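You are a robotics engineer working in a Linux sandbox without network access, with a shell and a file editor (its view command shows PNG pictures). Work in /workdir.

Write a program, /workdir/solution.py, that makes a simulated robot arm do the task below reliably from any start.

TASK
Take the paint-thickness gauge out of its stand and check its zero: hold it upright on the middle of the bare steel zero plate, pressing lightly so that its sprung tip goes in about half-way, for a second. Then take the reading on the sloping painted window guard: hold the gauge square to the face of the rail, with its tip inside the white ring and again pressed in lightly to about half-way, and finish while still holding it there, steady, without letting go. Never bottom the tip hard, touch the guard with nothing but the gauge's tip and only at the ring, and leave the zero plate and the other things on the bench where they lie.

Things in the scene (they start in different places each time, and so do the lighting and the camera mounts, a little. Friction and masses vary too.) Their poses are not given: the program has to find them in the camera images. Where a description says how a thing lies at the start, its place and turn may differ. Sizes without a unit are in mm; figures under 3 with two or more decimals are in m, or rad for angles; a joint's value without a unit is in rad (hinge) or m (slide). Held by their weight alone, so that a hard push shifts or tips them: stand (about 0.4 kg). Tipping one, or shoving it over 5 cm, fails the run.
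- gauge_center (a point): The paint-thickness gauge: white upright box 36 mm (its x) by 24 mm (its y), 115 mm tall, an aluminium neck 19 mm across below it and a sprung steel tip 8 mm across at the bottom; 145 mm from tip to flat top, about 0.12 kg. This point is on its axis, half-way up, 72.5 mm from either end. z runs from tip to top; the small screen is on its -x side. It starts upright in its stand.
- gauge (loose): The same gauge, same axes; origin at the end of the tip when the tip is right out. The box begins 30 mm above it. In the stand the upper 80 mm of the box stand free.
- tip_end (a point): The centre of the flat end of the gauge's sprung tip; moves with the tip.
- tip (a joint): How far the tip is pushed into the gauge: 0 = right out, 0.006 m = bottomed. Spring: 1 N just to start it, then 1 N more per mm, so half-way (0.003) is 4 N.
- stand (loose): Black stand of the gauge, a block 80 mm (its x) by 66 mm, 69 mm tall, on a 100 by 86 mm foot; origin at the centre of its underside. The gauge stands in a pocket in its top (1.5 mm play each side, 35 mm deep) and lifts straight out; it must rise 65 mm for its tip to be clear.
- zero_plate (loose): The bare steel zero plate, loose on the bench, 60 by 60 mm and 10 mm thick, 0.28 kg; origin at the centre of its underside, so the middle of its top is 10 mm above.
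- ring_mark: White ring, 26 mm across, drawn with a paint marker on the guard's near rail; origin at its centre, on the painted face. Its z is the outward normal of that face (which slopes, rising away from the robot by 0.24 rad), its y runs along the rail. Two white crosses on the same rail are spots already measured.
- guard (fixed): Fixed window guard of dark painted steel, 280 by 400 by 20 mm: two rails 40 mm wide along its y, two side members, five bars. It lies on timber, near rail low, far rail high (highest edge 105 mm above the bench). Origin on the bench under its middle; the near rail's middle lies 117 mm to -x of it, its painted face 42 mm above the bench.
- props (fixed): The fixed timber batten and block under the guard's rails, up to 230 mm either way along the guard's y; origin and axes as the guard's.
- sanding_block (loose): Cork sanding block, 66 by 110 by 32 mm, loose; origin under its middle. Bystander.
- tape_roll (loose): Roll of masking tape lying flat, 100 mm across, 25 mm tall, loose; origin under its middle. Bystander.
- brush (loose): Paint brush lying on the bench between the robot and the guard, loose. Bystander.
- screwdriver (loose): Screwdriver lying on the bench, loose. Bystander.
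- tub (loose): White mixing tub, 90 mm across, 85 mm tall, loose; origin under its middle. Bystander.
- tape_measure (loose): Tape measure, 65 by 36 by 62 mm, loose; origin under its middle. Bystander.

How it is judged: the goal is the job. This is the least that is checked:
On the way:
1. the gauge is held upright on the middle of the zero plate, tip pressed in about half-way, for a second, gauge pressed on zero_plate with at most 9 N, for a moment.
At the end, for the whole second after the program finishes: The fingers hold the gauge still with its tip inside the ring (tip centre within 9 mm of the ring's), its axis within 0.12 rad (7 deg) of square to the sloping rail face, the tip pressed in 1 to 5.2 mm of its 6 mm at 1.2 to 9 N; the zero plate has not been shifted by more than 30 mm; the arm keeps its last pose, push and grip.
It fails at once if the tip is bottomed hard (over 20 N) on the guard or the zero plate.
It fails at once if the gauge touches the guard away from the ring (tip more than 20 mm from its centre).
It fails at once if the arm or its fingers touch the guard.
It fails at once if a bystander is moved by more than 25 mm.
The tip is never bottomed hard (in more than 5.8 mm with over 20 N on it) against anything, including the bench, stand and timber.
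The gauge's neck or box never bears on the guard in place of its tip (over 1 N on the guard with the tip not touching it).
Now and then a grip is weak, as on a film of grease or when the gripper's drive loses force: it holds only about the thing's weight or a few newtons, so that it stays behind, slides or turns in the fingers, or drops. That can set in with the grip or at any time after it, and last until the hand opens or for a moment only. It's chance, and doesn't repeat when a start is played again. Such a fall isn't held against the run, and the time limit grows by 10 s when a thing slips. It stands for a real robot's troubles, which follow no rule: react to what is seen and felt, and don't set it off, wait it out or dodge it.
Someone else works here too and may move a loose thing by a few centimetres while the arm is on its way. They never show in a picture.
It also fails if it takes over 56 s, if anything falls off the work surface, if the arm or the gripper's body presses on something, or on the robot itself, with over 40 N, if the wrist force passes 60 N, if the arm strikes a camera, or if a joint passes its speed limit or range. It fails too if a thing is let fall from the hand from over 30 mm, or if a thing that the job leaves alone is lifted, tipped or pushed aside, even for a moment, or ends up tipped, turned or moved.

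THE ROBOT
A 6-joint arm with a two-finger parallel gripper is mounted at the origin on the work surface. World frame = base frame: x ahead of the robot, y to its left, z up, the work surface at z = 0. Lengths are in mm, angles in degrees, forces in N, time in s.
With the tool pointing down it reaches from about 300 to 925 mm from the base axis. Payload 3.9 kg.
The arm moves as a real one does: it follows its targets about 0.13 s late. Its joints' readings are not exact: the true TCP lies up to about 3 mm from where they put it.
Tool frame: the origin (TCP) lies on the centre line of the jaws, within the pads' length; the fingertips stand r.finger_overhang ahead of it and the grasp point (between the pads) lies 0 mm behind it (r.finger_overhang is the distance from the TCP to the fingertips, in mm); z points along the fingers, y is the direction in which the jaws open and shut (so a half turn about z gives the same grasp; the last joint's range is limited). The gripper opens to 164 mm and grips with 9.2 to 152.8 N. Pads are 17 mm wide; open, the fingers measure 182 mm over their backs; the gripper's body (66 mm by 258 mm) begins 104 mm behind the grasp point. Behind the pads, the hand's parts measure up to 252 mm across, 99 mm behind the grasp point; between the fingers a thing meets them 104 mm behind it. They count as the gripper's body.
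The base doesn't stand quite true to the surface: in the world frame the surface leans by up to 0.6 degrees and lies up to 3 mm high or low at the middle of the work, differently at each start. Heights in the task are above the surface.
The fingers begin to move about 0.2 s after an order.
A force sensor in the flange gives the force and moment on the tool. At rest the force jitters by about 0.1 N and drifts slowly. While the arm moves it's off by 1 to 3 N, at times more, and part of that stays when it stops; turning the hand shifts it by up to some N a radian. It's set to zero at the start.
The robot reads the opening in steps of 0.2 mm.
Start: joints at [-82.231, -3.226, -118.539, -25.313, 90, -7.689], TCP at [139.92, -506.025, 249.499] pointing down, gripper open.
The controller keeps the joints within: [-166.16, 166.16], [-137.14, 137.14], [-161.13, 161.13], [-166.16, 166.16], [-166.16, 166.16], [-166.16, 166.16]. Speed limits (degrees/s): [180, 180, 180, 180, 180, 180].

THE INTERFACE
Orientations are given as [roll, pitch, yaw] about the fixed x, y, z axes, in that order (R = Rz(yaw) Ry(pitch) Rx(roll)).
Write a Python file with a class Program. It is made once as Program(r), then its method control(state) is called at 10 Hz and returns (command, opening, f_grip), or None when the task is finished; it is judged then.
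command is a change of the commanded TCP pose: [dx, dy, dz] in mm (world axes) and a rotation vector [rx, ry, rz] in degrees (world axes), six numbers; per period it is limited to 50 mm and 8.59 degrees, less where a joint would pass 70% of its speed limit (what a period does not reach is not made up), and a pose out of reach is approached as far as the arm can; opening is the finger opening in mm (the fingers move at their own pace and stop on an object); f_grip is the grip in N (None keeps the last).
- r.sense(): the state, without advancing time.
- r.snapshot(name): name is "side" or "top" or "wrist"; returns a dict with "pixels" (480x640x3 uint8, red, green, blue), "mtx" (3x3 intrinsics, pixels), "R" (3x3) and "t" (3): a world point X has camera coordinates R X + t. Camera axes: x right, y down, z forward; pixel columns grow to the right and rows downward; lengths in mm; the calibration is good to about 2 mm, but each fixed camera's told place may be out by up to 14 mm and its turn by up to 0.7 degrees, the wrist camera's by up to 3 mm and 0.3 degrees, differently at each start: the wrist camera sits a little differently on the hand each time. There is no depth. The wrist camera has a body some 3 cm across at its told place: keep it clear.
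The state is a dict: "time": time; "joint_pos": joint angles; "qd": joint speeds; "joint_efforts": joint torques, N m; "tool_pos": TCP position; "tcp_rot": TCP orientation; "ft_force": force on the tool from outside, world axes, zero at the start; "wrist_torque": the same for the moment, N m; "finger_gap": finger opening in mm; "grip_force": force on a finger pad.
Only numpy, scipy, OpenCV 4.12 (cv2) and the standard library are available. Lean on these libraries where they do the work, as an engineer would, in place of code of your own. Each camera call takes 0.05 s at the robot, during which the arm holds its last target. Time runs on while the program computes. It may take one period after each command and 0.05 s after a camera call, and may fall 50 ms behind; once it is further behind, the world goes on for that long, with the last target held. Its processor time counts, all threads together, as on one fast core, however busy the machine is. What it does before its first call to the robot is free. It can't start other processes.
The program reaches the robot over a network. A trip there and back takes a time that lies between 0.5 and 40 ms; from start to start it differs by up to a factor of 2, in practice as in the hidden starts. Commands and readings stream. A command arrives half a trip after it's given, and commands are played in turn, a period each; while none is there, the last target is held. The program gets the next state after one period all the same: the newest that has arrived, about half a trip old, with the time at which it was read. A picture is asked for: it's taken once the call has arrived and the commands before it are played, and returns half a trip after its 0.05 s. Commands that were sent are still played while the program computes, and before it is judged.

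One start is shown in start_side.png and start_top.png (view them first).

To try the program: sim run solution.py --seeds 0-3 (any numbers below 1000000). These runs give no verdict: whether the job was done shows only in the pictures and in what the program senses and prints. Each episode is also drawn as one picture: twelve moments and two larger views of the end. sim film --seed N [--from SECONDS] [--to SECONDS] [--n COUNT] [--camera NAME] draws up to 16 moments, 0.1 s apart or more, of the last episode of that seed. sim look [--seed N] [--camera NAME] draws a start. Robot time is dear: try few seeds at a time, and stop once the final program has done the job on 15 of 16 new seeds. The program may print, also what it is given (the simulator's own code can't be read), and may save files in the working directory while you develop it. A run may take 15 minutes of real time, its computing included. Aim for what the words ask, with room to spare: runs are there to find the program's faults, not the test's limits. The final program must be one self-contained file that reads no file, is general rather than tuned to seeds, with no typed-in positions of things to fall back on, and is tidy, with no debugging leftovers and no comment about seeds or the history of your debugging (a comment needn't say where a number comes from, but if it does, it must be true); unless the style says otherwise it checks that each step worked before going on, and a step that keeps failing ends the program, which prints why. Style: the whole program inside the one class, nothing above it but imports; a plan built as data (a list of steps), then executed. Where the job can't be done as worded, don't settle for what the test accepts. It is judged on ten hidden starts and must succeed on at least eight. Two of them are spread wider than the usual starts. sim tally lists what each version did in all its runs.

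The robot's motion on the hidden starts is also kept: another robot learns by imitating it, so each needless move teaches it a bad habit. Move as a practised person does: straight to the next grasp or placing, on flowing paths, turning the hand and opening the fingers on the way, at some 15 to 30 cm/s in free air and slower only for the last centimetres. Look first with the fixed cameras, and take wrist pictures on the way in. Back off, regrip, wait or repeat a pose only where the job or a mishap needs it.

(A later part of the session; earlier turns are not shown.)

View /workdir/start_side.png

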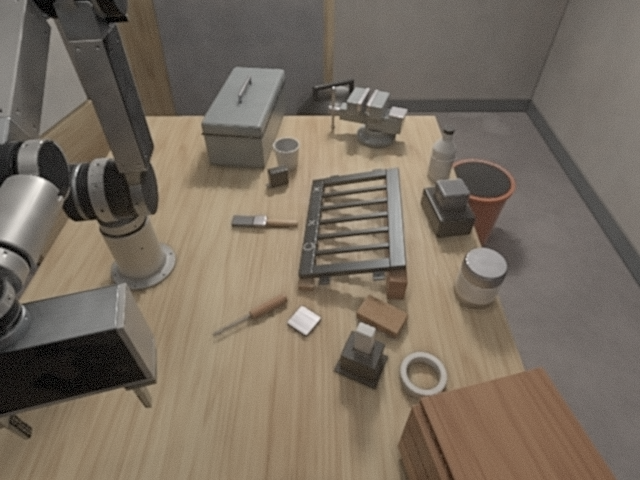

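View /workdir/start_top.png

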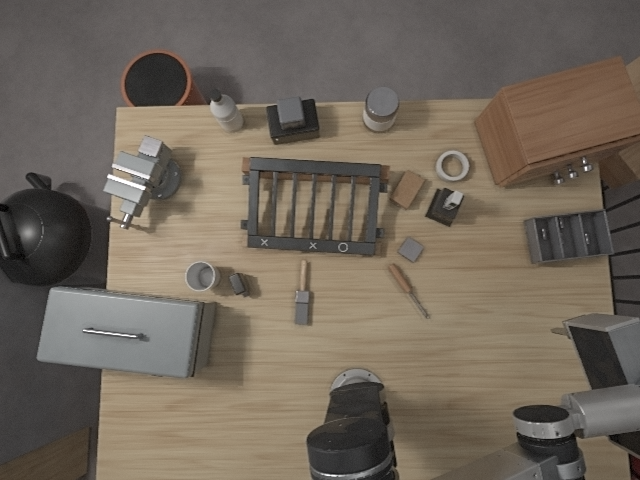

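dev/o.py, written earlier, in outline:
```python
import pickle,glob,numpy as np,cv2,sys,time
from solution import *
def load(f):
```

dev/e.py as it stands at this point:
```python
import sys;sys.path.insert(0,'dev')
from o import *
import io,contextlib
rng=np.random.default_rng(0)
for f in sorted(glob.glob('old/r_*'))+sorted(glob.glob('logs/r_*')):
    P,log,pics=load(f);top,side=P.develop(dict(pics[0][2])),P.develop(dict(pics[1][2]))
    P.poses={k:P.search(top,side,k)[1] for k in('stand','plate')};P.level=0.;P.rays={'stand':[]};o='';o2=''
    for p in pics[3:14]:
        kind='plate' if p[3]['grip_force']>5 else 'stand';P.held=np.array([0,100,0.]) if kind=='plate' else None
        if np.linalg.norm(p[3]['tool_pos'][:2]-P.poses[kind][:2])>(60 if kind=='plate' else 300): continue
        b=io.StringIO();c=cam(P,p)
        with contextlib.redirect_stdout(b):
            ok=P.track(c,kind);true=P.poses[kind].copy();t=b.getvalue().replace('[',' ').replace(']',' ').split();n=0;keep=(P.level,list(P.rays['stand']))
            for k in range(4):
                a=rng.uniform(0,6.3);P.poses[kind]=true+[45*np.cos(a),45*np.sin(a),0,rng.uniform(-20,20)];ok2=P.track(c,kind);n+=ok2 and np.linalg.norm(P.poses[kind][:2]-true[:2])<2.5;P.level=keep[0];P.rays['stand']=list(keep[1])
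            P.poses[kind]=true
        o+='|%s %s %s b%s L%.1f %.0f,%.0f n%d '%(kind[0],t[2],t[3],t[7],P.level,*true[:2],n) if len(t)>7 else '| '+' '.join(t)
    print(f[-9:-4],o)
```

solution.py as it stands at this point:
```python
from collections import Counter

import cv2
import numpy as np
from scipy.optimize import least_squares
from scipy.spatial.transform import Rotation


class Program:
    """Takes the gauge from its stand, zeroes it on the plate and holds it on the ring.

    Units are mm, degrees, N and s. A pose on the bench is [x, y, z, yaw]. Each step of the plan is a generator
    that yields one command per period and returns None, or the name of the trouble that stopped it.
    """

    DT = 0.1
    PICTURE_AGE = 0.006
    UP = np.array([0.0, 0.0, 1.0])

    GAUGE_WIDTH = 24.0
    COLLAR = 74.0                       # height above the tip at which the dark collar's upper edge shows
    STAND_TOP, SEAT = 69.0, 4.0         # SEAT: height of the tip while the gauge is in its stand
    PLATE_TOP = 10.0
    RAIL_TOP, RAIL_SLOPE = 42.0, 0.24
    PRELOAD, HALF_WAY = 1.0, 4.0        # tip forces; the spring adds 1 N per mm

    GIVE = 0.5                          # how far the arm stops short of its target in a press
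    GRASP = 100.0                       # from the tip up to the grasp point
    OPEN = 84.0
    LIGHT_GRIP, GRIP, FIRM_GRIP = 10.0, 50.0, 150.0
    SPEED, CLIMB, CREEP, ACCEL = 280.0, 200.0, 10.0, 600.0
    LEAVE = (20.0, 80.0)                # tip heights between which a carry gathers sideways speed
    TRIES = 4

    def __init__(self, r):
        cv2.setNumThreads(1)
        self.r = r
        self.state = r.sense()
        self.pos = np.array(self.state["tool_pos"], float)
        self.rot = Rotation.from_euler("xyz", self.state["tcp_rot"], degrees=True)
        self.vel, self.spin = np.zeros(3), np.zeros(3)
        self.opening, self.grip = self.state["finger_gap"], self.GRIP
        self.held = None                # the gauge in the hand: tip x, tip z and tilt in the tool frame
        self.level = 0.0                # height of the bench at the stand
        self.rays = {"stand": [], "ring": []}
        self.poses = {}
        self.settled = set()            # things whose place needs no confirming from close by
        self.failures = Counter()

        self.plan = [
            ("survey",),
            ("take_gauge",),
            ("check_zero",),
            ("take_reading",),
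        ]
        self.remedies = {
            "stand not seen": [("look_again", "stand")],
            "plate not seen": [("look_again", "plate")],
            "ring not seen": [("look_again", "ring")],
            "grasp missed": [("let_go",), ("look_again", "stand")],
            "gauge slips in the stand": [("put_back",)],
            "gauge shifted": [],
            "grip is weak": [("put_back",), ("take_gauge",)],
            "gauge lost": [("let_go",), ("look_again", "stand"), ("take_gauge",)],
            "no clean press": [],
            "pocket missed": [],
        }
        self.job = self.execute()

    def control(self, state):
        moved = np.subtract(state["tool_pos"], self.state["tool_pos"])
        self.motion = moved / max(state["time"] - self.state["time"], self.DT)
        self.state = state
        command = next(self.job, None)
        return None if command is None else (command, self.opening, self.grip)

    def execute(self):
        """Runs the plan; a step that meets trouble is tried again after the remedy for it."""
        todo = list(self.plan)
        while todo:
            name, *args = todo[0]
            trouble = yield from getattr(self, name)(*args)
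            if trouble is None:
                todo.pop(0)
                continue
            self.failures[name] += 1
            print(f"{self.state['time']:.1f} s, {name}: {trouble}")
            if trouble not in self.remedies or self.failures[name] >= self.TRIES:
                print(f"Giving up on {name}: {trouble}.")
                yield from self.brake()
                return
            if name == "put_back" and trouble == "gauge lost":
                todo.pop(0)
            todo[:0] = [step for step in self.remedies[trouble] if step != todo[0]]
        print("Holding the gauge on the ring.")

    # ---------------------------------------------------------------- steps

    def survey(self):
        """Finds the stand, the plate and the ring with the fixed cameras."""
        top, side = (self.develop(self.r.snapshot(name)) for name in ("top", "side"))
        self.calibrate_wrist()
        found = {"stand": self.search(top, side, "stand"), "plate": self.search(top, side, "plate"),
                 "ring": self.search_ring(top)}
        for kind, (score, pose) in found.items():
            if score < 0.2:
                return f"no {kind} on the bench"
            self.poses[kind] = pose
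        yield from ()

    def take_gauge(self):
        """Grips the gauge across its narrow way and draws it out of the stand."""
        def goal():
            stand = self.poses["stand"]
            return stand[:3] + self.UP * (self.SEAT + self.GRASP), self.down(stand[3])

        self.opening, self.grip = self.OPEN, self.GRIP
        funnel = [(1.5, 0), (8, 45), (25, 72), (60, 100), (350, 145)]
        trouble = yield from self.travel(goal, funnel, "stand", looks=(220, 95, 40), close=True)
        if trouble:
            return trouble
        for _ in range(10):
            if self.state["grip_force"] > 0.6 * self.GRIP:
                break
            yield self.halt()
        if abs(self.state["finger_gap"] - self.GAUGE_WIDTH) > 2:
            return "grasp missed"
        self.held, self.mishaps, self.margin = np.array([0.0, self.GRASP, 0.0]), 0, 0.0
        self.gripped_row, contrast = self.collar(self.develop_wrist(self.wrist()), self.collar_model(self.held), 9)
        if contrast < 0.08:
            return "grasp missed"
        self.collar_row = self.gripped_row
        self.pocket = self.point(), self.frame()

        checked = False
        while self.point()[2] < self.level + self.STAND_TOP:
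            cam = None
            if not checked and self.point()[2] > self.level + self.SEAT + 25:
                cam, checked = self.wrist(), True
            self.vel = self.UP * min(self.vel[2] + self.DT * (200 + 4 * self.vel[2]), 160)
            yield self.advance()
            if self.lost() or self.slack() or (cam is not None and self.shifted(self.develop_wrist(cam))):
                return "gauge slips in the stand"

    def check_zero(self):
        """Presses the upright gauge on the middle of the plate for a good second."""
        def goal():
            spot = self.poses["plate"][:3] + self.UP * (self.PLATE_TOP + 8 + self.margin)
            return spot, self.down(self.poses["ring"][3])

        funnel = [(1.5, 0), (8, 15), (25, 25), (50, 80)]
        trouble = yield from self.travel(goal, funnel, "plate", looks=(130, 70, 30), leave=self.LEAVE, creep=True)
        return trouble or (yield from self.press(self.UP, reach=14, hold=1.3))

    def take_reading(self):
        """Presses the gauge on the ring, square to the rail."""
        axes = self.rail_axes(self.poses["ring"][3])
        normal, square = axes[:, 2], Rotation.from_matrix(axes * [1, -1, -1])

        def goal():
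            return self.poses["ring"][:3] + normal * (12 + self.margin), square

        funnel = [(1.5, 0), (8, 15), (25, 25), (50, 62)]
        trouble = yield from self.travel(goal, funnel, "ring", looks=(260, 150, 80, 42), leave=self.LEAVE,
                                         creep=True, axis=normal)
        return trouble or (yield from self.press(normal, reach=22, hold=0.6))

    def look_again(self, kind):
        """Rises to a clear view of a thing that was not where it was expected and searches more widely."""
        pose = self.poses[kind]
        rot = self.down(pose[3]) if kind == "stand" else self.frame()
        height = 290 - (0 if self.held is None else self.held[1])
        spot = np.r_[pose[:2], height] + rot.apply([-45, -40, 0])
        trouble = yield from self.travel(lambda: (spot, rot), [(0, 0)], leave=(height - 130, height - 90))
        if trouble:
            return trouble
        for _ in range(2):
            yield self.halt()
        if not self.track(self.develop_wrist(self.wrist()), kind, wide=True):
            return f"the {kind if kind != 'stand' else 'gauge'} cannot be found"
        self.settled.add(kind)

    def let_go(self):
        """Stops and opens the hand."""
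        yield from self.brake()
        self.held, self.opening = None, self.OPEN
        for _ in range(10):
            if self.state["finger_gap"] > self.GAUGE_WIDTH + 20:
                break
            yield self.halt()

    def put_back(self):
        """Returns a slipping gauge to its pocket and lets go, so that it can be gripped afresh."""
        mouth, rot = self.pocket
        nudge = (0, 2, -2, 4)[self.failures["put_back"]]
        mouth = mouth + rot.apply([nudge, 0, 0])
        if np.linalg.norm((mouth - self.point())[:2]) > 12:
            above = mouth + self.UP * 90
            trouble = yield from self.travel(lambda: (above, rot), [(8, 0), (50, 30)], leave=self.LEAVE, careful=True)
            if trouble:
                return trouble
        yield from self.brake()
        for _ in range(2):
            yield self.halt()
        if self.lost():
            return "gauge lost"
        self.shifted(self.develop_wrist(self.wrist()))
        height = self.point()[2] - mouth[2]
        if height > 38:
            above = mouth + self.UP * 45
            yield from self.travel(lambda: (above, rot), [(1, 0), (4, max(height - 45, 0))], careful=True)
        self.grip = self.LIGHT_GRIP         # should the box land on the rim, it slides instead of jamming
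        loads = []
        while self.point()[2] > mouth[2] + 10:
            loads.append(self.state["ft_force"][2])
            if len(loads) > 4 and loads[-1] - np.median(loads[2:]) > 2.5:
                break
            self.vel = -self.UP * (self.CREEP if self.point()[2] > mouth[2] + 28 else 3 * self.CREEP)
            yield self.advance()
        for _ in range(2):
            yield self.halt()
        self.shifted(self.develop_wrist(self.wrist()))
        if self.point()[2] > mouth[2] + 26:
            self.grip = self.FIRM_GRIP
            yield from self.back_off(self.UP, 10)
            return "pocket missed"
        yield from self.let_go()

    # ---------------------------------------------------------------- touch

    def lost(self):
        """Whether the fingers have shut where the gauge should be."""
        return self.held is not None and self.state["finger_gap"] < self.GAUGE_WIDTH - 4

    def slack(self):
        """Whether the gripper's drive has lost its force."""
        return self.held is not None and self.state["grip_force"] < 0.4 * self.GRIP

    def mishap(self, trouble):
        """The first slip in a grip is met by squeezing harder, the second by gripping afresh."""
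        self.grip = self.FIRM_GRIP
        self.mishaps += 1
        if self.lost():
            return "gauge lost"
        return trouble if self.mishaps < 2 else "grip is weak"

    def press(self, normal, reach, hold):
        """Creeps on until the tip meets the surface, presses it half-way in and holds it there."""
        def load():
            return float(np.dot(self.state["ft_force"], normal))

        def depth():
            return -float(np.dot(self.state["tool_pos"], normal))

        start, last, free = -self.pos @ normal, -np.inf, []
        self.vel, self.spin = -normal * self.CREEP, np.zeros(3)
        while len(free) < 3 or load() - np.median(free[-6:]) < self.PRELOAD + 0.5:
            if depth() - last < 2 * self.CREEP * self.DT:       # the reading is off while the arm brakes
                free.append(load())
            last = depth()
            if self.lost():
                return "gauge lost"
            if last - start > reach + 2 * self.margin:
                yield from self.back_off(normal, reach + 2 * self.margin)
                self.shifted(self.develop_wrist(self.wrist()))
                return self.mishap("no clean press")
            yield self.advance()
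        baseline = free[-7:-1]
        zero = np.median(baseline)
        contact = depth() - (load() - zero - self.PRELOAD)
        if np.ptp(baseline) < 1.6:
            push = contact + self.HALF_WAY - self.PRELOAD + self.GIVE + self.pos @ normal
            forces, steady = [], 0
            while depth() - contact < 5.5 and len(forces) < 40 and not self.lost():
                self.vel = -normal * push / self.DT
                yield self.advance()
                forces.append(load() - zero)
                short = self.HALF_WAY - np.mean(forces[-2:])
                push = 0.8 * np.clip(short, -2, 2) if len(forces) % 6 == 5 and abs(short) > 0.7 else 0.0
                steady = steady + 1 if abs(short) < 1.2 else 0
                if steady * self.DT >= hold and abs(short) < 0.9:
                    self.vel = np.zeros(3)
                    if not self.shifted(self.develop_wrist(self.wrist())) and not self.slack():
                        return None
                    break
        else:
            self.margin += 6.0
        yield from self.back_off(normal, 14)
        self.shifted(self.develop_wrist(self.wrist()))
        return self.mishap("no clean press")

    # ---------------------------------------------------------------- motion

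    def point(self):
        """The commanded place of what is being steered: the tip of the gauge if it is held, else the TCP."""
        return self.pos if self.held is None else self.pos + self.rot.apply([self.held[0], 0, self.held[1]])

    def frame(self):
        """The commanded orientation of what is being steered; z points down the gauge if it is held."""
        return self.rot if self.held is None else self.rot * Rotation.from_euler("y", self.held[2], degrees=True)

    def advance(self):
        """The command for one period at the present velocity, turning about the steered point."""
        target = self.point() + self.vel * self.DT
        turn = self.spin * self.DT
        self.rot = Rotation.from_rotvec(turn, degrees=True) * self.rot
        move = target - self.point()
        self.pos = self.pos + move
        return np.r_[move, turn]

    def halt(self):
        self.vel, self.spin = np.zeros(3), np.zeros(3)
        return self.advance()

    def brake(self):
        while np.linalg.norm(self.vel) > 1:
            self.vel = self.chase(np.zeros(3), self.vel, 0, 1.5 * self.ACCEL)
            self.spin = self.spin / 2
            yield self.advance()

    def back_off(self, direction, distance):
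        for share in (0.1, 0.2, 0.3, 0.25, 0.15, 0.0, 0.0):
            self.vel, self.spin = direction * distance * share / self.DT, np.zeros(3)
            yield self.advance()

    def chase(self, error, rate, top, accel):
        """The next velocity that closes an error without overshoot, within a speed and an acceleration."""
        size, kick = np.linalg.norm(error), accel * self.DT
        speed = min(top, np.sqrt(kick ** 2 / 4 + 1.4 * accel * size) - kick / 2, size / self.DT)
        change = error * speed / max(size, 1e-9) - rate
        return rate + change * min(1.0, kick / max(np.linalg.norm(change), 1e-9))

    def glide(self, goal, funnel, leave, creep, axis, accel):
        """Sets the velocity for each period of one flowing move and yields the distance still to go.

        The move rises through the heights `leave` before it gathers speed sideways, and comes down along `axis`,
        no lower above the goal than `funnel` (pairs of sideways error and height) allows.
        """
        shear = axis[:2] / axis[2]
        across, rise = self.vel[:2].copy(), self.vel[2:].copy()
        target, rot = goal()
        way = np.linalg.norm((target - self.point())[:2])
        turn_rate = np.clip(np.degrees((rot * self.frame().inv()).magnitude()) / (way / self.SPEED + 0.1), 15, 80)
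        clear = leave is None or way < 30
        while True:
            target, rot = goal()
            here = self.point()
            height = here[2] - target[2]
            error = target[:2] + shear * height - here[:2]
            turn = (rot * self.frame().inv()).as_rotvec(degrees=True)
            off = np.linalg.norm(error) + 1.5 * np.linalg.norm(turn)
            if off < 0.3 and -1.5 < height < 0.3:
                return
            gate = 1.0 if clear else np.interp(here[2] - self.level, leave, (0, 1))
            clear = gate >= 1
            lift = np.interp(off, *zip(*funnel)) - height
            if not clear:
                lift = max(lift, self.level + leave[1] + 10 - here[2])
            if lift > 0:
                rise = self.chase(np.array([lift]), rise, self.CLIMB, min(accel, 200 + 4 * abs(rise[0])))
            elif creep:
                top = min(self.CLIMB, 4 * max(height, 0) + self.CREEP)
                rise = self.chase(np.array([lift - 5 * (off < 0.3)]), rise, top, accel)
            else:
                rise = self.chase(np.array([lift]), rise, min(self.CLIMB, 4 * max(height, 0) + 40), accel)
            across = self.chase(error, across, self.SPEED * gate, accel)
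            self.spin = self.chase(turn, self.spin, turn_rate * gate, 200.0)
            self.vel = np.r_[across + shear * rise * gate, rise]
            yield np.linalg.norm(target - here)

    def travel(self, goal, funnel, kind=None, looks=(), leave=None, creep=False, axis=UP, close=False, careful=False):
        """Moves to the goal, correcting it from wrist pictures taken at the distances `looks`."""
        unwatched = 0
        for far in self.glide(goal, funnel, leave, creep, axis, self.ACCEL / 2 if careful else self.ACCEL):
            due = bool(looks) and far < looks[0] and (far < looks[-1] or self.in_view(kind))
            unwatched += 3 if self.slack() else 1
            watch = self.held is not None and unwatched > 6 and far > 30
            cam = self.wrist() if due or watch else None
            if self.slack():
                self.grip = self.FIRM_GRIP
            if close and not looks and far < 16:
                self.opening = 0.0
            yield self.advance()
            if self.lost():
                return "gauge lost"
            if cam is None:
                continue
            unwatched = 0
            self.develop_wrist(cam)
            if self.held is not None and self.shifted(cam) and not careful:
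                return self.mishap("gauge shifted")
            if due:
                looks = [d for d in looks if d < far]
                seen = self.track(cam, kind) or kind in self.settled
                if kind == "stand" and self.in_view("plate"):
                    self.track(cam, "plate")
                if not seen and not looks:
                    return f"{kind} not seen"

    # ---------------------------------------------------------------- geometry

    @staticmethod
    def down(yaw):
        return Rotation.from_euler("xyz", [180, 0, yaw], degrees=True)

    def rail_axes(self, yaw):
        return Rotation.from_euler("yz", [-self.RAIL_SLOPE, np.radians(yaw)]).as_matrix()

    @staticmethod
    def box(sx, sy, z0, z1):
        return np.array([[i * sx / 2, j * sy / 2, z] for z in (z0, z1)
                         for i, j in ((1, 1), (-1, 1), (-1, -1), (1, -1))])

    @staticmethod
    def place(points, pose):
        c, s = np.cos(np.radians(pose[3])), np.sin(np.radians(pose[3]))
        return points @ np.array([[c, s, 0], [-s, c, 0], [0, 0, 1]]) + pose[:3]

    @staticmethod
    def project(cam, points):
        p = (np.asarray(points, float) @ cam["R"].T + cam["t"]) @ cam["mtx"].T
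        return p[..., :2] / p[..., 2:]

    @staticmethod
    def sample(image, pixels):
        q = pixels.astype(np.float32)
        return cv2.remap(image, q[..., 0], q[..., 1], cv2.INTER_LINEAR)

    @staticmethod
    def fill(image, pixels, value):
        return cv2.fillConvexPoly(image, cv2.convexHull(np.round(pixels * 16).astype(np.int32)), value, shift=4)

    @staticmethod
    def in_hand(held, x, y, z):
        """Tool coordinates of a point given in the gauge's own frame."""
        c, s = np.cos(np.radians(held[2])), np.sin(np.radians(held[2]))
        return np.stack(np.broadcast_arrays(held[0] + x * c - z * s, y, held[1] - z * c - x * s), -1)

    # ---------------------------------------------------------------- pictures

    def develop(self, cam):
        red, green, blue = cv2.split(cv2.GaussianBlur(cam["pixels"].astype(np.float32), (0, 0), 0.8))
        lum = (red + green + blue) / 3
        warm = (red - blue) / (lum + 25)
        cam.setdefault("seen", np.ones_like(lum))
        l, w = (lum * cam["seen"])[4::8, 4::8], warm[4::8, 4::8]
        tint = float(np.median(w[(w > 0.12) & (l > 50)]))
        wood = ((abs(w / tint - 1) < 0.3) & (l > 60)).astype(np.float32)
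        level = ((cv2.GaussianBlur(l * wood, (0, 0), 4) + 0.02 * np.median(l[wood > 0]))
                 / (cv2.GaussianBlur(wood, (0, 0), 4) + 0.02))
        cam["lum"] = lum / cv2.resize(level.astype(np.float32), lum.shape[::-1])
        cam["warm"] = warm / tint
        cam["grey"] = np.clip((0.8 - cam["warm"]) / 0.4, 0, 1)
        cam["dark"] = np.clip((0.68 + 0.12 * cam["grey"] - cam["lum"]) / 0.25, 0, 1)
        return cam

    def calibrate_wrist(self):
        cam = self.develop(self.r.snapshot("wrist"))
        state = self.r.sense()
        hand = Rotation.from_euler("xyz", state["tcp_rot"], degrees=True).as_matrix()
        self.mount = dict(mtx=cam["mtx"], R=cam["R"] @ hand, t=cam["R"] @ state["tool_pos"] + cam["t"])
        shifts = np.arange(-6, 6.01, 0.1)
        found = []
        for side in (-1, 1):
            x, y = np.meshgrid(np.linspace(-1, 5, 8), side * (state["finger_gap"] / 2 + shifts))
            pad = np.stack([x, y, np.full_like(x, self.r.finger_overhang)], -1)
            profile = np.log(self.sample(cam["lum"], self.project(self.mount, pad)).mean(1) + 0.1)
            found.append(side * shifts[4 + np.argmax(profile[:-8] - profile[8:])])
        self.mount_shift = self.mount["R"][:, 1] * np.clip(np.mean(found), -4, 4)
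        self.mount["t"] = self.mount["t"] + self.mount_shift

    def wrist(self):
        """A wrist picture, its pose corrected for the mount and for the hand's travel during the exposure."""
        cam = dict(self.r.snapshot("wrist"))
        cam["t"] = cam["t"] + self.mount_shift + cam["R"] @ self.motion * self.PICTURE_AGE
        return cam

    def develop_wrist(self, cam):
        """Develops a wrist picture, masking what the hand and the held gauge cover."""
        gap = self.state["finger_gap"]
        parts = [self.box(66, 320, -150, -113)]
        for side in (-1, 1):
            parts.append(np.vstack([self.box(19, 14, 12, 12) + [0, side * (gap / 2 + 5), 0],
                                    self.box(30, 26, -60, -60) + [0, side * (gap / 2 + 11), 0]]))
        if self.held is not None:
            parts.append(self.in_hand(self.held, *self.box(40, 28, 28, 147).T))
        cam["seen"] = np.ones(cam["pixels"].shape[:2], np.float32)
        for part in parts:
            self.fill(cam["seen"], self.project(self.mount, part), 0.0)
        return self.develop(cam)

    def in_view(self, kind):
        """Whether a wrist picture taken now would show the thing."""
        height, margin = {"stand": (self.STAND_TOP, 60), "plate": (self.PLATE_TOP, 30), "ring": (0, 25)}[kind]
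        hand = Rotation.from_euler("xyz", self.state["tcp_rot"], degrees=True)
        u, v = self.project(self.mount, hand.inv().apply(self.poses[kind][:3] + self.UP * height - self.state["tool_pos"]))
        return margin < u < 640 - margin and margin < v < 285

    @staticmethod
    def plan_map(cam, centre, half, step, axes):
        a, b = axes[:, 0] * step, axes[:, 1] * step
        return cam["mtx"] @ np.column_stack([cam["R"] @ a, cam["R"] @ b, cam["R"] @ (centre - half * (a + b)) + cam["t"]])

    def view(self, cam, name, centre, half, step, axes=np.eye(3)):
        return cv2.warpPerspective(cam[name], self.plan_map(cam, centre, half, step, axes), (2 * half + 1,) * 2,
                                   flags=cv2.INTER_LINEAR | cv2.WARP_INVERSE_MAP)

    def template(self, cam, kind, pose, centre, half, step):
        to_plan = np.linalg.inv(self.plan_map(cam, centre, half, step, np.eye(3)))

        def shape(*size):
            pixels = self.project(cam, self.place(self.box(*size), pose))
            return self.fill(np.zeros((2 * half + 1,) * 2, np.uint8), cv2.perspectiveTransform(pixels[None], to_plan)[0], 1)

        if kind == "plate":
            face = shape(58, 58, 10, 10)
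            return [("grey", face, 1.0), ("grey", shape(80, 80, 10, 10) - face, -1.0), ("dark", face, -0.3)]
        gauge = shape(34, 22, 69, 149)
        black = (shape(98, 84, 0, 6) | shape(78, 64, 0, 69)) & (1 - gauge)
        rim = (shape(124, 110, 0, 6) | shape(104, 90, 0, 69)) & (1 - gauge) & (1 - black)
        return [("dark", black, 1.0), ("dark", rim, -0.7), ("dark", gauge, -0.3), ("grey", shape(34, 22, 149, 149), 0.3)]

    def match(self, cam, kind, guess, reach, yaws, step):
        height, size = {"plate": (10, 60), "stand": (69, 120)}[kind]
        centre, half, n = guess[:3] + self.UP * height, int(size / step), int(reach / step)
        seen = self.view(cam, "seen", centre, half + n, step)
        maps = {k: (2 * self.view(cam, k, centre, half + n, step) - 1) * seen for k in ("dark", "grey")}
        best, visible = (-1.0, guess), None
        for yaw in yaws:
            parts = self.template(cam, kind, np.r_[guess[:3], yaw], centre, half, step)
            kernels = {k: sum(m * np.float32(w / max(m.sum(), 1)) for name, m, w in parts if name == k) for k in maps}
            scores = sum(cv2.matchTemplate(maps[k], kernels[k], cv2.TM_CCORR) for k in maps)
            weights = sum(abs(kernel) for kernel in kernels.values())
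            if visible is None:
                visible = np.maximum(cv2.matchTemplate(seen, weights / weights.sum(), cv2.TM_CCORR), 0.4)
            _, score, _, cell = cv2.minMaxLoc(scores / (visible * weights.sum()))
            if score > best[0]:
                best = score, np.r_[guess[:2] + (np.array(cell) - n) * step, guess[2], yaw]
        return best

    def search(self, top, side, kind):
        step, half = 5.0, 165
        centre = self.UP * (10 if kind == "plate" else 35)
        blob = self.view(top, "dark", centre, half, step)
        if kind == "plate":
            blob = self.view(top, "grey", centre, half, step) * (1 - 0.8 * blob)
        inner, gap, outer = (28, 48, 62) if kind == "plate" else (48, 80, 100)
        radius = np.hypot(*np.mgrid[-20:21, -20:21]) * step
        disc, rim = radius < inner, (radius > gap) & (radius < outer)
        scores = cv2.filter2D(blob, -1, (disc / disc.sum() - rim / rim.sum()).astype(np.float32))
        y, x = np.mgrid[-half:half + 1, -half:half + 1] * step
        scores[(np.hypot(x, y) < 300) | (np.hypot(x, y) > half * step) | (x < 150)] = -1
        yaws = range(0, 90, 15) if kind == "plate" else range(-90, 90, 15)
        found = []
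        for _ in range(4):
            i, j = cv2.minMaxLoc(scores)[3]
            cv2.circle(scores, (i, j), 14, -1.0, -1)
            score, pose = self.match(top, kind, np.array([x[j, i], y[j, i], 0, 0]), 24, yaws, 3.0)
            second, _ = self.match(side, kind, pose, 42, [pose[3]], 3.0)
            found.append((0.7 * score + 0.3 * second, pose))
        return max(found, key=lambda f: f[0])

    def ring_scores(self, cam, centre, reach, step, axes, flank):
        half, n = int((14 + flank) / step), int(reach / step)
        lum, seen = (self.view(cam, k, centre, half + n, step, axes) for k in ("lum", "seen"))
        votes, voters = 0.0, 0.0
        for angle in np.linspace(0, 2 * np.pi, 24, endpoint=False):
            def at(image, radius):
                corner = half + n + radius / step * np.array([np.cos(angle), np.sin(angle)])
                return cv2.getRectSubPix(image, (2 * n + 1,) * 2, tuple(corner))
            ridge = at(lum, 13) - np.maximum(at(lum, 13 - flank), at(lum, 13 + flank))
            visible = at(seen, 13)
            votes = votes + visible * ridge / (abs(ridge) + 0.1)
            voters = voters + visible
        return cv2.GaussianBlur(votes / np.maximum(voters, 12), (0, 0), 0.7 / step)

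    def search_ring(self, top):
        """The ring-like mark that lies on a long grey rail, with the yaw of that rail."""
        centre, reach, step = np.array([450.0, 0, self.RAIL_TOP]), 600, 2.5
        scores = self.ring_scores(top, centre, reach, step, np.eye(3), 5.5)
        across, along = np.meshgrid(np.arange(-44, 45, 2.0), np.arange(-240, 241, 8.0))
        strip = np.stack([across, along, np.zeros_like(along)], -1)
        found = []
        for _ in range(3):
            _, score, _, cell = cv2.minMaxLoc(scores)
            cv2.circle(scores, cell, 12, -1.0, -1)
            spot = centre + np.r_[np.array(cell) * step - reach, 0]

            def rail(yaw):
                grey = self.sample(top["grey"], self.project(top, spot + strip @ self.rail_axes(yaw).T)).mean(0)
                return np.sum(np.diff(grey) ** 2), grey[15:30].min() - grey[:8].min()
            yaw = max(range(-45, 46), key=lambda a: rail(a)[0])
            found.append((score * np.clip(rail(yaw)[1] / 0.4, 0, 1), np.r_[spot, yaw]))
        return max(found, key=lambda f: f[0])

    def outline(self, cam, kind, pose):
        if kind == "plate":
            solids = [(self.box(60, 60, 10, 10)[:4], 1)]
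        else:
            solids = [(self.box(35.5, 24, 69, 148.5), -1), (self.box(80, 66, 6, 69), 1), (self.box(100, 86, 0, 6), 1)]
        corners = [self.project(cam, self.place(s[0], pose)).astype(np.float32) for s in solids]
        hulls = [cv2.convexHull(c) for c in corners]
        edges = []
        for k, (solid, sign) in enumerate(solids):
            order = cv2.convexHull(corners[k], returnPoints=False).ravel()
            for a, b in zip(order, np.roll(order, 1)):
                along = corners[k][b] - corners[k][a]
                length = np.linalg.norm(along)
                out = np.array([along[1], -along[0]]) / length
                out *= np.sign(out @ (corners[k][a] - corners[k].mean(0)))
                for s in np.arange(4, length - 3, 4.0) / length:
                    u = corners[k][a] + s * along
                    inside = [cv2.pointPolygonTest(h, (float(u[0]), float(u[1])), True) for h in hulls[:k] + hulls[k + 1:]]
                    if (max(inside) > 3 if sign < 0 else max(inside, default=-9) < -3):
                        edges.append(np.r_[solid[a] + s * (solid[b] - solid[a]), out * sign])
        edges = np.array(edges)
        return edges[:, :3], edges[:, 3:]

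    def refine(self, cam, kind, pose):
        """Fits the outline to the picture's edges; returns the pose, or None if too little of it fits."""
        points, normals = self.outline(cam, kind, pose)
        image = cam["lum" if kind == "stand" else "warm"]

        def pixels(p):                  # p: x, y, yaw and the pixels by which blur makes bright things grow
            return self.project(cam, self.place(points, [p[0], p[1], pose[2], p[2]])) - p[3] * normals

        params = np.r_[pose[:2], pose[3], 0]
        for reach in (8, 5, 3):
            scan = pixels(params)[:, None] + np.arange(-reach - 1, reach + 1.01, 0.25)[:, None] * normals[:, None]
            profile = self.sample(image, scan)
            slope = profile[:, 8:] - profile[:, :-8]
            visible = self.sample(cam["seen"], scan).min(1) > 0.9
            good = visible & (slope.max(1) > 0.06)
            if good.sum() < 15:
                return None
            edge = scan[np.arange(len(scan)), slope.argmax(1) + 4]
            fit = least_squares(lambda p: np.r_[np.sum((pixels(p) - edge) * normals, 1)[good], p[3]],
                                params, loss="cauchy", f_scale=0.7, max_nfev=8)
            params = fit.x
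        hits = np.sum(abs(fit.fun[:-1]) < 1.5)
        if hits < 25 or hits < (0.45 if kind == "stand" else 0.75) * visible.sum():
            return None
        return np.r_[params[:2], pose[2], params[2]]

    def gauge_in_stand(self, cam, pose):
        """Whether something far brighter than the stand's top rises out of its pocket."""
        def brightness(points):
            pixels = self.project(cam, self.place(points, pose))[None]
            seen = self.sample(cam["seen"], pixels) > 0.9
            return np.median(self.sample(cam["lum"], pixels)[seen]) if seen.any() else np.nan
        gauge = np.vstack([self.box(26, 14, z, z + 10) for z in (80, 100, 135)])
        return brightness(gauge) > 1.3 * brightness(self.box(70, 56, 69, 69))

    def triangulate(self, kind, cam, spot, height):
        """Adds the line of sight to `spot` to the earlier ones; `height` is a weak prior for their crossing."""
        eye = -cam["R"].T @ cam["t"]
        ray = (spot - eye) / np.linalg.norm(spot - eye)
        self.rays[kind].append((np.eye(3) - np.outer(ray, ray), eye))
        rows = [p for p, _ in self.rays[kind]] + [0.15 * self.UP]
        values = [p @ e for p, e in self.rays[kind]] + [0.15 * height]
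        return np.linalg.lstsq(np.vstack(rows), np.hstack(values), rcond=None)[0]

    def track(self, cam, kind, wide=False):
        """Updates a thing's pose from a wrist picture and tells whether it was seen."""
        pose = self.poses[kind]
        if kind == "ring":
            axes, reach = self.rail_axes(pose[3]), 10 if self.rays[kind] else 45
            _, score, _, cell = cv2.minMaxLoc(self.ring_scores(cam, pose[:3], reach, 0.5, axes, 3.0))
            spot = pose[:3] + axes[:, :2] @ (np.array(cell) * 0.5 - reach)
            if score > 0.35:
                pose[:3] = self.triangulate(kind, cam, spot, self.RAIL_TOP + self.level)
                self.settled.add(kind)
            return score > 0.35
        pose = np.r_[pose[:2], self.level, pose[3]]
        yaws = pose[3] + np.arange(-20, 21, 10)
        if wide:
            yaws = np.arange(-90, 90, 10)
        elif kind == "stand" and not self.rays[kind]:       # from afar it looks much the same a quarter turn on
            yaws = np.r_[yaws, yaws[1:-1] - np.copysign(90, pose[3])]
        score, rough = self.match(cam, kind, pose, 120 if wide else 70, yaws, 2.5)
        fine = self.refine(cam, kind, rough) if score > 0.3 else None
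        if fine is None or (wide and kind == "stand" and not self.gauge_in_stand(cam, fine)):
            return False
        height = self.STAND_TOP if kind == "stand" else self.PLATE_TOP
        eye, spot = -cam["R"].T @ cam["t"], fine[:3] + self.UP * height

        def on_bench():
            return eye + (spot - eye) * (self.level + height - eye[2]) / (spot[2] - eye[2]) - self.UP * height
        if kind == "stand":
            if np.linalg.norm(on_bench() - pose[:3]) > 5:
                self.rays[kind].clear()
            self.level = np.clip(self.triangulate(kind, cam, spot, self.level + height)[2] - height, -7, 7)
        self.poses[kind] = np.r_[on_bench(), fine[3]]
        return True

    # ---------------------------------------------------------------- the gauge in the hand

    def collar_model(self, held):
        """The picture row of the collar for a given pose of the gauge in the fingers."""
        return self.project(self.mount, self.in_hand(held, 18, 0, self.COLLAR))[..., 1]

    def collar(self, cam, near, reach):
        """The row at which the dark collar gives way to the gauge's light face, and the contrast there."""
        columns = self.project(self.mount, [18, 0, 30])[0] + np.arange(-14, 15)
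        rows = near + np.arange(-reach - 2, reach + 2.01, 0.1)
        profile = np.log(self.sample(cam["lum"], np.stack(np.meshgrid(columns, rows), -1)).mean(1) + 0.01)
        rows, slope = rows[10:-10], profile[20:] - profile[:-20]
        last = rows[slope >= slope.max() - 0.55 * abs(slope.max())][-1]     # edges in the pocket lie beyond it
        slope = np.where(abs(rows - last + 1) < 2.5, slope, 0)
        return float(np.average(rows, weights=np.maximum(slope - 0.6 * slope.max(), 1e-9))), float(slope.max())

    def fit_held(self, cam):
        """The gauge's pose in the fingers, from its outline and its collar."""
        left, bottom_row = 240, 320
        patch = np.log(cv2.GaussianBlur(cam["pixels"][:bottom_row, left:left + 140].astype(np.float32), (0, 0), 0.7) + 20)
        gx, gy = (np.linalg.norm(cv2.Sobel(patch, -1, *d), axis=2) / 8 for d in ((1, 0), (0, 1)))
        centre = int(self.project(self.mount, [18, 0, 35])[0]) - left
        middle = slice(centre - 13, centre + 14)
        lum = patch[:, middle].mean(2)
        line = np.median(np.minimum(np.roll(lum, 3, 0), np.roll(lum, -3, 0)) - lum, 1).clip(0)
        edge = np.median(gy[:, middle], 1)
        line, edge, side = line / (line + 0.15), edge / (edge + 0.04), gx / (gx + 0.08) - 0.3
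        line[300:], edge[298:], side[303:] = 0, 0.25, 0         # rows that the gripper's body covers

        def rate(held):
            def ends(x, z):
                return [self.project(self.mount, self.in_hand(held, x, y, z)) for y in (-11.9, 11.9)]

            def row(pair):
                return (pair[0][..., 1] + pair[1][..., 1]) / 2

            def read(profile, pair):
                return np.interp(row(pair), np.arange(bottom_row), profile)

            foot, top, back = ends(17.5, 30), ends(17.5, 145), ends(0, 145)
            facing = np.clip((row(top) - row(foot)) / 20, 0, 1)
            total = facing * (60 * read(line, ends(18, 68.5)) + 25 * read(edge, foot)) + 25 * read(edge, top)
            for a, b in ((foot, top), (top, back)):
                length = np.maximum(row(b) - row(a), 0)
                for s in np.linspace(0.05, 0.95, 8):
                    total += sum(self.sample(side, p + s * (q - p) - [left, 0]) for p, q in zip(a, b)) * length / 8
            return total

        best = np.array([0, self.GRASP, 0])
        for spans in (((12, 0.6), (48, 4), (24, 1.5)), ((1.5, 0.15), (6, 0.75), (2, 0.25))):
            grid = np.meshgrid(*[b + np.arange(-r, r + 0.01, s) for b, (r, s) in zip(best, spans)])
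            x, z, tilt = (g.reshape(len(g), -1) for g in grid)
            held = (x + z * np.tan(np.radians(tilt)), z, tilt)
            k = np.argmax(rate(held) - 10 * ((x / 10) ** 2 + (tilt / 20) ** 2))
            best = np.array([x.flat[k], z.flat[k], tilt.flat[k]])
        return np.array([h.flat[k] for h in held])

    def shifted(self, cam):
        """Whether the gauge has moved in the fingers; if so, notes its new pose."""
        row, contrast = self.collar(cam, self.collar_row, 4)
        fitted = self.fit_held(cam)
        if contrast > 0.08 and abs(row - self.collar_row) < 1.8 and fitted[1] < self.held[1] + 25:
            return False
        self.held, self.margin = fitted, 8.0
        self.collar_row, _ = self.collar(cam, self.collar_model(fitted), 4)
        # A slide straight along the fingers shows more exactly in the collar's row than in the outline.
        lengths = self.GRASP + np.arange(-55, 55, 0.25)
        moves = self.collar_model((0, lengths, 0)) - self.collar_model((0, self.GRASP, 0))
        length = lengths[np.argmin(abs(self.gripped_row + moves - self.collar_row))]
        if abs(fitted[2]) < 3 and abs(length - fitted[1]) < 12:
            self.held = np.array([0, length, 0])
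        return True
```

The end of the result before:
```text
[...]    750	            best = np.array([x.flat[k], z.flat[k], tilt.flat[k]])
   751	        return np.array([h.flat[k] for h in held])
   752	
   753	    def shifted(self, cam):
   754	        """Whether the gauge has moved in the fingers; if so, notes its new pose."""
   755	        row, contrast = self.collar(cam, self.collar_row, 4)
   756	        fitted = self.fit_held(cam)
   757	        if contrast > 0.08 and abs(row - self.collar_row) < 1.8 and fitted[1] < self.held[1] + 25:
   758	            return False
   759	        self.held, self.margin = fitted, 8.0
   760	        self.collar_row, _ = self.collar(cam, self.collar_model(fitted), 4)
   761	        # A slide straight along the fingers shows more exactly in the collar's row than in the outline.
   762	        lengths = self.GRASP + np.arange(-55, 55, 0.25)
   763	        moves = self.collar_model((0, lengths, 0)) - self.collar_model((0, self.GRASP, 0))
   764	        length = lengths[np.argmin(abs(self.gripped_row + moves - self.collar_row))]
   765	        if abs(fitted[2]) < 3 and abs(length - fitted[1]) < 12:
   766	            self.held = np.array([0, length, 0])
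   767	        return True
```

```bash
cd /workdir; python3 - <<'E'
s=open('solution.py').read()
def rep(a,b):
    global s
    assert s.count(a)==1,(a,s.count(a))
    s=s.replace(a,b)
def doc(sig,text): rep(sig+"\n",sig+'\n        """'+text+'"""\n')
rep("    PICTURE_AGE = 0.006\n","    PICTURE_AGE = 0.006                 # how far a wrist picture trails the pose given with it\n")
rep("RAIL_TOP, RAIL_SLOPE = 42.0, 0.24","RAIL_TOP, RAIL_SLOPE = 42.0, 0.24   # the slope is in rad")
rep("        self.level = 0.0 ","        self.mishaps = 0                # slips and failed presses in the present grip\n        self.margin = 0.0               # extra creeping distance while the tip's place is in doubt\n        self.level = 0.0 ")
rep("if score < 0.2:","if score < 0.12:")
rep('> 0.6 * self.GRIP:','> 0.1 * self.GRIP:')
rep('''            yield from self.travel(lambda: (above, rot), [(1, 0), (4, max(height - 45, 0))], careful=True)
''','''            funnel = [(1, 0), (4, max(height - 45, 0))]
            trouble = yield from self.travel(lambda: (above, rot), funnel, careful=True)
            if trouble:
                return trouble
''')
i=s.index("    def put_back");j=s.index("    # ---------------------------------------------------------------- touch")
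s=s[:i]+s[i:j].replace("mouth","seat")+s[j:]
rep('''                    if not self.shifted(self.develop_wrist(self.wrist())) and not self.slack():
                        return None
''','''                    if not self.gauge_moved() and not self.slack():
                        print(f"Pressed with {np.mean(forces[-4:]):.1f} N, {depth() - contact:.1f} mm in.")
                        return None
''')
s=s.replace("self.shifted(self.develop_wrist(self.wrist()))","self.gauge_moved()")
rep('''        self.gauge_moved()
        return self.mishap("no clean press")''','''        self.gauge_moved()
        return self.mishap("grip is weak" if self.slack() else "no clean press")''')
s+='''
    def gauge_moved(self):
        """Takes a picture to see whether the gauge has moved in the fingers."""
        return self.shifted(self.develop_wrist(self.wrist()))
'''
rep("        if np.ptp(baseline) < 1.6:\n","        if np.ptp(baseline) < 1.6:          # else the tip was already touching when the creep began\n")
rep('kind == "stand" and not self.rays[kind]:       #','kind == "stand" and len(self.rays[kind]) < 2:  #')
rep('''            axes, reach = self.rail_axes(pose[3]), 10 if self.rays[kind] else 45
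            _, score, _, cell = cv2.minMaxLoc(self.ring_scores(cam, pose[:3], reach, 0.5, axes, 3.0))
            spot = pose[:3] + axes[:, :2] @ (np.array(cell) * 0.5 - reach)
            if score > 0.35:
                pose[:3] = self.triangulate(kind, cam, spot, self.RAIL_TOP + self.level)
                self.settled.add(kind)
            return score > 0.35
''','''            return self.track_ring(cam, wide)
''')
rep('''    def track(self''','''    def track_ring(self, cam, wide):
        """Updates the ring's place from a wrist picture and tells whether it was seen."""
        pose = self.poses["ring"]
        axes = self.rail_axes(pose[3])
        reach, step = (270, 1.0) if wide else (10 if self.rays["ring"] else 45, 0.5)
        _, score, _, cell = cv2.minMaxLoc(self.ring_scores(cam, pose[:3], reach, step, axes, 3.0))
        if score < 0.35:
            return False
        spot = pose[:3] + axes[:, :2] @ (np.array(cell) * step - reach)
        pose[:3] = self.triangulate("ring", cam, spot, self.RAIL_TOP + self.level)
        self.settled.add("ring")
        return True

    def track(self''')
rep('''        pose = self.poses[kind]
        if kind == "ring":
            return self.track_ring(cam, wide)
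        pose = np.r_[pose[:2], self.level, pose[3]]
''','''        if kind == "ring":
            return self.track_ring(cam, wide)
        pose = np.r_[self.poses[kind][:2], self.level, self.poses[kind][3]]
''')
rep('''                    u = corners[k][a] + s * along
                    inside = [cv2.pointPolygonTest(h, (float(u[0]), float(u[1])), True) for h in hulls[:k] + hulls[k + 1:]]
''','''                    pixel = (corners[k][a] + s * along).tolist()
                    inside = [cv2.pointPolygonTest(h, pixel, True) for h in hulls[:k] + hulls[k + 1:]]
''')
rep('''        patch = np.log(cv2.GaussianBlur(cam["pixels"][:bottom_row, left:left + 140].astype(np.float32), (0, 0), 0.7) + 20)
''','''        patch = cam["pixels"][:bottom_row, left:left + 140].astype(np.float32)
        patch = np.log(cv2.GaussianBlur(patch, (0, 0), 0.7) + 20)
''')
rep('''        u, v = self.project(self.mount, hand.inv().apply(self.poses[kind][:3] + self.UP * height - self.state["tool_pos"]))
''','''        offset = self.poses[kind][:3] + self.UP * height - self.state["tool_pos"]
        u, v = self.project(self.mount, hand.inv().apply(offset))
''')
rep('''        return cam["mtx"] @ np.column_stack([cam["R"] @ a, cam["R"] @ b, cam["R"] @ (centre - half * (a + b)) + cam["t"]])
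''','''        corner = cam["R"] @ (centre - half * (a + b)) + cam["t"]
        return cam["mtx"] @ np.column_stack([cam["R"] @ a, cam["R"] @ b, corner])
''')
rep('''            return self.fill(np.zeros((2 * half + 1,) * 2, np.uint8), cv2.perspectiveTransform(pixels[None], to_plan)[0], 1)
''','''            cells = cv2.perspectiveTransform(pixels[None], to_plan)[0]
            return self.fill(np.zeros((2 * half + 1,) * 2, np.uint8), cells, 1)
''')
rep('''        return [("dark", black, 1.0), ("dark", rim, -0.7), ("dark", gauge, -0.3), ("grey", shape(34, 22, 149, 149), 0.3)]''','''        top = shape(34, 22, 149, 149)
        return [("dark", black, 1.0), ("dark", rim, -0.7), ("dark", gauge, -0.3), ("grey", top, 0.3)]''')
doc("    def develop(self, cam):","Adds maps of brightness and warmth relative to the wooden bench, and of how grey and dark a pixel is.")
doc("    def calibrate_wrist(self):","Notes the wrist camera's mount and corrects it sideways so that the pads show evenly either side.")
doc("    def plan_map(cam, centre, half, step, axes):","The homography from a square grid on a plane to the picture.")
doc("    def view(self, cam, name, centre, half, step, axes=np.eye(3)):","One of the picture's maps, rectified onto a plane.")
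doc("    def template(self, cam, kind, pose, centre, half, step):","How the thing would look on that grid: (map, region, weight) for each of its parts.")
doc("    def match(self, cam, kind, guess, reach, yaws, step):","The score and pose of the best template match within `reach` of a guess.")
doc("    def search(self, top, side, kind):","The score and pose of the stand or the plate, sought wherever the arm can work.")
doc("    def ring_scores(self, cam, centre, reach, step, axes, flank):","For each place on a grid, how much of the circle round it is brighter than both its flanks.")
doc("    def outline(self, cam, kind, pose):","Points on the thing's visible outline, and the picture directions in which the map rises there.")
doc("    def rail_axes(self, yaw):","Columns: up the rail's slope, along the rail, and the normal of its face.")
doc("    def back_off(self, direction, distance):","Draws back a little and comes to rest.")
open('solution.py','w').write(s)
E
awk 'length>120{print FILENAME":"NR}' solution.py; sed -n 285,480p solution.py
cat > dev/e.py <<'E'
import sys;sys.path.insert(0,'dev')
from o import *
for f in sorted(glob.glob('old/r_*'))+sorted(glob.glob('logs/r_*')):
    P,log,pics=load(f);top,side=P.develop(dict(pics[0][2])),P.develop(dict(pics[1][2]));o=''
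    p0=P.search(top,side,'stand')[1]
    for off in (0,90):
        P.poses={'stand':p0+[0,0,0,-np.copysign(off,p0[3])]};P.level=0.;P.rays={'stand':[]}
        for p in pics[3:6]:
            ok=P.track(cam(P,p),'stand');o+='%4.0f%s'%(P.poses['stand'][3],' ' if ok else '!')
        o+=' | '
    print(o,end='\n')
E
python3 dev/e.py | paste - - -
```

```text
                steady = steady + 1 if abs(short) < 1.2 else 0
                if steady * self.DT >= hold and abs(short) < 0.9:
                    self.vel = np.zeros(3)
                    if not self.gauge_moved() and not self.slack():
                        print(f"Pressed with {np.mean(forces[-4:]):.1f} N, {depth() - contact:.1f} mm in.")
                        return None
                    break
        else:
            self.margin += 6.0
        yield from self.back_off(normal, 14)
        self.gauge_moved()
        return self.mishap("grip is weak" if self.slack() else "no clean press")

    # ---------------------------------------------------------------- motion

    def point(self):
        """The commanded place of what is being steered: the tip of the gauge if it is held, else the TCP."""
        return self.pos if self.held is None else self.pos + self.rot.apply([self.held[0], 0, self.held[1]])

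    def frame(self):
        """The commanded orientation of what is being steered; z points down the gauge if it is held."""
        return self.rot if self.held is None else self.rot * Rotation.from_euler("y", self.held[2], degrees=True)

    def advance(self):
        """The command for one period at the present velocity, turning about the steered point."""
        target = self.point() + self.vel * self.DT
        turn = self.spin * self.DT
        self.rot = Rotation.from_rotvec(turn, degrees=True) * self.rot
        move = target - self.point()
        self.pos = self.pos + move
        return np.r_[move, turn]

    def halt(self):
        self.vel, self.spin = np.zeros(3), np.zeros(3)
        return self.advance()

    def brake(self):
        while np.linalg.norm(self.vel) > 1:
            self.vel = self.chase(np.zeros(3), self.vel, 0, 1.5 * self.ACCEL)
            self.spin = self.spin / 2
            yield self.advance()

    def back_off(self, direction, distance):
        """Draws back a little and comes to rest."""
        for share in (0.1, 0.2, 0.3, 0.25, 0.15, 0.0, 0.0):
            self.vel, self.spin = direction * distance * share / self.DT, np.zeros(3)
            yield self.advance()

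    def chase(self, error, rate, top, accel):
        """The next velocity that closes an error without overshoot, within a speed and an acceleration."""
        size, kick = np.linalg.norm(error), accel * self.DT
        speed = min(top, np.sqrt(kick ** 2 / 4 + 1.4 * accel * size) - kick / 2, size / self.DT)
        change = error * speed / max(size, 1e-9) - rate
        return rate + change * min(1.0, kick / max(np.linalg.norm(change), 1e-9))

    def glide(self, goal, funnel, leave, creep, axis, accel):
        """Sets the velocity for each period of one flowing move and yields the distance still to go.

        The move rises through the heights `leave` before it gathers speed sideways, and comes down along `axis`,
        no lower above the goal than `funnel` (pairs of sideways error and height) allows.
        """
        shear = axis[:2] / axis[2]
        across, rise = self.vel[:2].copy(), self.vel[2:].copy()
        target, rot = goal()
        way = np.linalg.norm((target - self.point())[:2])
        turn_rate = np.clip(np.degrees((rot * self.frame().inv()).magnitude()) / (way / self.SPEED + 0.1), 15, 80)
        clear = leave is None or way < 30
        while True:
            target, rot = goal()
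            here = self.point()
            height = here[2] - target[2]
            error = target[:2] + shear * height - here[:2]
            turn = (rot * self.frame().inv()).as_rotvec(degrees=True)
            off = np.linalg.norm(error) + 1.5 * np.linalg.norm(turn)
            if off < 0.3 and -1.5 < height < 0.3:
                return
            gate = 1.0 if clear else np.interp(here[2] - self.level, leave, (0, 1))
            clear = gate >= 1
            lift = np.interp(off, *zip(*funnel)) - height
            if not clear:
                lift = max(lift, self.level + leave[1] + 10 - here[2])
            if lift > 0:
                rise = self.chase(np.array([lift]), rise, self.CLIMB, min(accel, 200 + 4 * abs(rise[0])))
            elif creep:
                top = min(self.CLIMB, 4 * max(height, 0) + self.CREEP)
                rise = self.chase(np.array([lift - 5 * (off < 0.3)]), rise, top, accel)
            else:
                rise = self.chase(np.array([lift]), rise, min(self.CLIMB, 4 * max(height, 0) + 40), accel)
            across = self.chase(error, across, self.SPEED * gate, accel)
            self.spin = self.chase(turn, self.spin, turn_rate * gate, 200.0)
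            self.vel = np.r_[across + shear * rise * gate, rise]
            yield np.linalg.norm(target - here)

    def travel(self, goal, funnel, kind=None, looks=(), leave=None, creep=False, axis=UP, close=False, careful=False):
        """Moves to the goal, correcting it from wrist pictures taken at the distances `looks`."""
        unwatched = 0
        for far in self.glide(goal, funnel, leave, creep, axis, self.ACCEL / 2 if careful else self.ACCEL):
            due = bool(looks) and far < looks[0] and (far < looks[-1] or self.in_view(kind))
            unwatched += 3 if self.slack() else 1
            watch = self.held is not None and unwatched > 6 and far > 30
            cam = self.wrist() if due or watch else None
            if self.slack():
                self.grip = self.FIRM_GRIP
            if close and not looks and far < 16:
                self.opening = 0.0
            yield self.advance()
            if self.lost():
                return "gauge lost"
            if cam is None:
                continue
            unwatched = 0
            self.develop_wrist(cam)
            if self.held is not None and self.shifted(cam) and not careful:
                return self.mishap("gauge shifted")
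            if due:
                looks = [d for d in looks if d < far]
                seen = self.track(cam, kind) or kind in self.settled
                if kind == "stand" and self.in_view("plate"):
                    self.track(cam, "plate")
                if not seen and not looks:
                    return f"{kind} not seen"

    # ---------------------------------------------------------------- geometry

    @staticmethod
    def down(yaw):
        return Rotation.from_euler("xyz", [180, 0, yaw], degrees=True)

    def rail_axes(self, yaw):
        """Columns: up the rail's slope, along the rail, and the normal of its face."""
        return Rotation.from_euler("yz", [-self.RAIL_SLOPE, np.radians(yaw)]).as_matrix()

    @staticmethod
    def box(sx, sy, z0, z1):
        return np.array([[i * sx / 2, j * sy / 2, z] for z in (z0, z1)
                         for i, j in ((1, 1), (-1, 1), (-1, -1), (1, -1))])

    @staticmethod
    def place(points, pose):
        c, s = np.cos(np.radians(pose[3])), np.sin(np.radians(pose[3]))
        return points @ np.array([[c, s, 0], [-s, c, 0], [0, 0, 1]]) + pose[:3]

    @staticmethod
    def project(cam, points):
        p = (np.asarray(points, float) @ cam["R"].T + cam["t"]) @ cam["mtx"].T
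        return p[..., :2] / p[..., 2:]

    @staticmethod
    def sample(image, pixels):
        q = pixels.astype(np.float32)
        return cv2.remap(image, q[..., 0], q[..., 1], cv2.INTER_LINEAR)

    @staticmethod
    def fill(image, pixels, value):
        return cv2.fillConvexPoly(image, cv2.convexHull(np.round(pixels * 16).astype(np.int32)), value, shift=4)

    @staticmethod
    def in_hand(held, x, y, z):
        """Tool coordinates of a point given in the gauge's own frame."""
        c, s = np.cos(np.radians(held[2])), np.sin(np.radians(held[2]))
        return np.stack(np.broadcast_arrays(held[0] + x * c - z * s, y, held[1] - z * c - x * s), -1)

    # ---------------------------------------------------------------- pictures

    def develop(self, cam):
        """Adds maps of brightness and warmth relative to the wooden bench, and of how grey and dark a pixel is."""
        red, green, blue = cv2.split(cv2.GaussianBlur(cam["pixels"].astype(np.float32), (0, 0), 0.8))
        lum = (red + green + blue) / 3
        warm = (red - blue) / (lum + 25)
        cam.setdefault("seen", np.ones_like(lum))
        l, w = (lum * cam["seen"])[4::8, 4::8], warm[4::8, 4::8]
        tint = float(np.median(w[(w > 0.12) & (l > 50)]))
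        wood = ((abs(w / tint - 1) < 0.3) & (l > 60)).astype(np.float32)
        level = ((cv2.GaussianBlur(l * wood, (0, 0), 4) + 0.02 * np.median(l[wood > 0]))
                 / (cv2.GaussianBlur(wood, (0, 0), 4) + 0.02))
        cam["lum"] = lum / cv2.resize(level.astype(np.float32), lum.shape[::-1])
        cam["warm"] = warm / tint
        cam["grey"] = np.clip((0.8 - cam["warm"]) / 0.4, 0, 1)
        cam["dark"] = np.clip((0.68 + 0.12 * cam["grey"] - cam["lum"]) / 0.25, 0, 1)
        return cam

    def calibrate_wrist(self):
        """Notes the wrist camera's mount and corrects it sideways so that the pads show evenly either side."""
        cam = self.develop(self.r.snapshot("wrist"))
        state = self.r.sense()
        hand = Rotation.from_euler("xyz", state["tcp_rot"], degrees=True).as_matrix()
        self.mount = dict(mtx=cam["mtx"], R=cam["R"] @ hand, t=cam["R"] @ state["tool_pos"] + cam["t"])
        shifts = np.arange(-6, 6.01, 0.1)
        found = []
        for side in (-1, 1):
            x, y = np.meshgrid(np.linspace(-1, 5, 8), side * (state["finger_gap"] / 2 + shifts))
            pad = np.stack([x, y, np.full_like(x, self.r.finger_overhang)], -1)
            profile = np.log(self.sample(cam["lum"], self.project(self.mount, pad)).mean(1) + 0.1)
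            found.append(side * shifts[4 + np.argmax(profile[:-8] - profile[8:])])
        self.mount_shift = self.mount["R"][:, 1] * np.clip(np.mean(found), -4, 4)
        self.mount["t"] = self.mount["t"] + self.mount_shift
  -9   -8   -9  |   -9   -8   -9  | 	  51   52   51  |   51   52   51  | 	  14   14   14  |   14   14   14  | 
  12   12   12  |   12   12   12  | 	  10   10   10  |   10   10   10  | 	  27   27   27  |   27   27   27  | 
 -56  -55  -56  |  -56  -55  -56  | 	 -12  -11  -11  |  -12  -11  -11  | 	 -44  -44  -44  |  -44  -44  -44  | 
 -29  -29  -29  |  -29  -29  -29  | 	  -6   -6   -7  |   -6   -6   -7  | 	  18   18   17  |   18   18   17  | 
  39   39   39  |   39   39   39  | 	 -29  -30  -29  |  -29  -30  -29  | 	  39   39   39  |   39   39   39  | 
 -10  -10  -10  |  -10  -10  -10  | 	 -29  -30  -30  |  -29  -30  -30  | 	  -6   -6   -7  |   -6   -6   -7  | 
 -18  -18  -18  |  -18  -18  -18  | 	  12   12   11  |   12   12   11  | 	  14   13   13  |   14   13   13  | 
 -30  -30  -31  |  -30  -30  -31  | 	  24   24   24  |   24   24   24  | 	  13   12   12  |   13   12   12  | 
   3    5    4  |    3    5    4  | 	 -48  -48  -48  |  -48  -48  -48  | 	  -6   -6   -6  |   -6   -6   -6  | 
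 -34  -35  -34  |  -34  -35  -34  | 	  10   10   10  |   10   10   10  | 	  30   30   30  |   30   30   30  | 
  -7   -8   -8  |   -7   -8   -8  | 	  -9   -9   -9  |   -9   -9   -9  | 	 -48  -48  -48  |  -48  -48  -48  | 
   4    4    4  |    4    4    4  | 	   5    3    3  |    5    3    3  | 	 -31  -32  -32  |  -31  -32  -32  | 
   5    3    3  |    5    3    3  |
```

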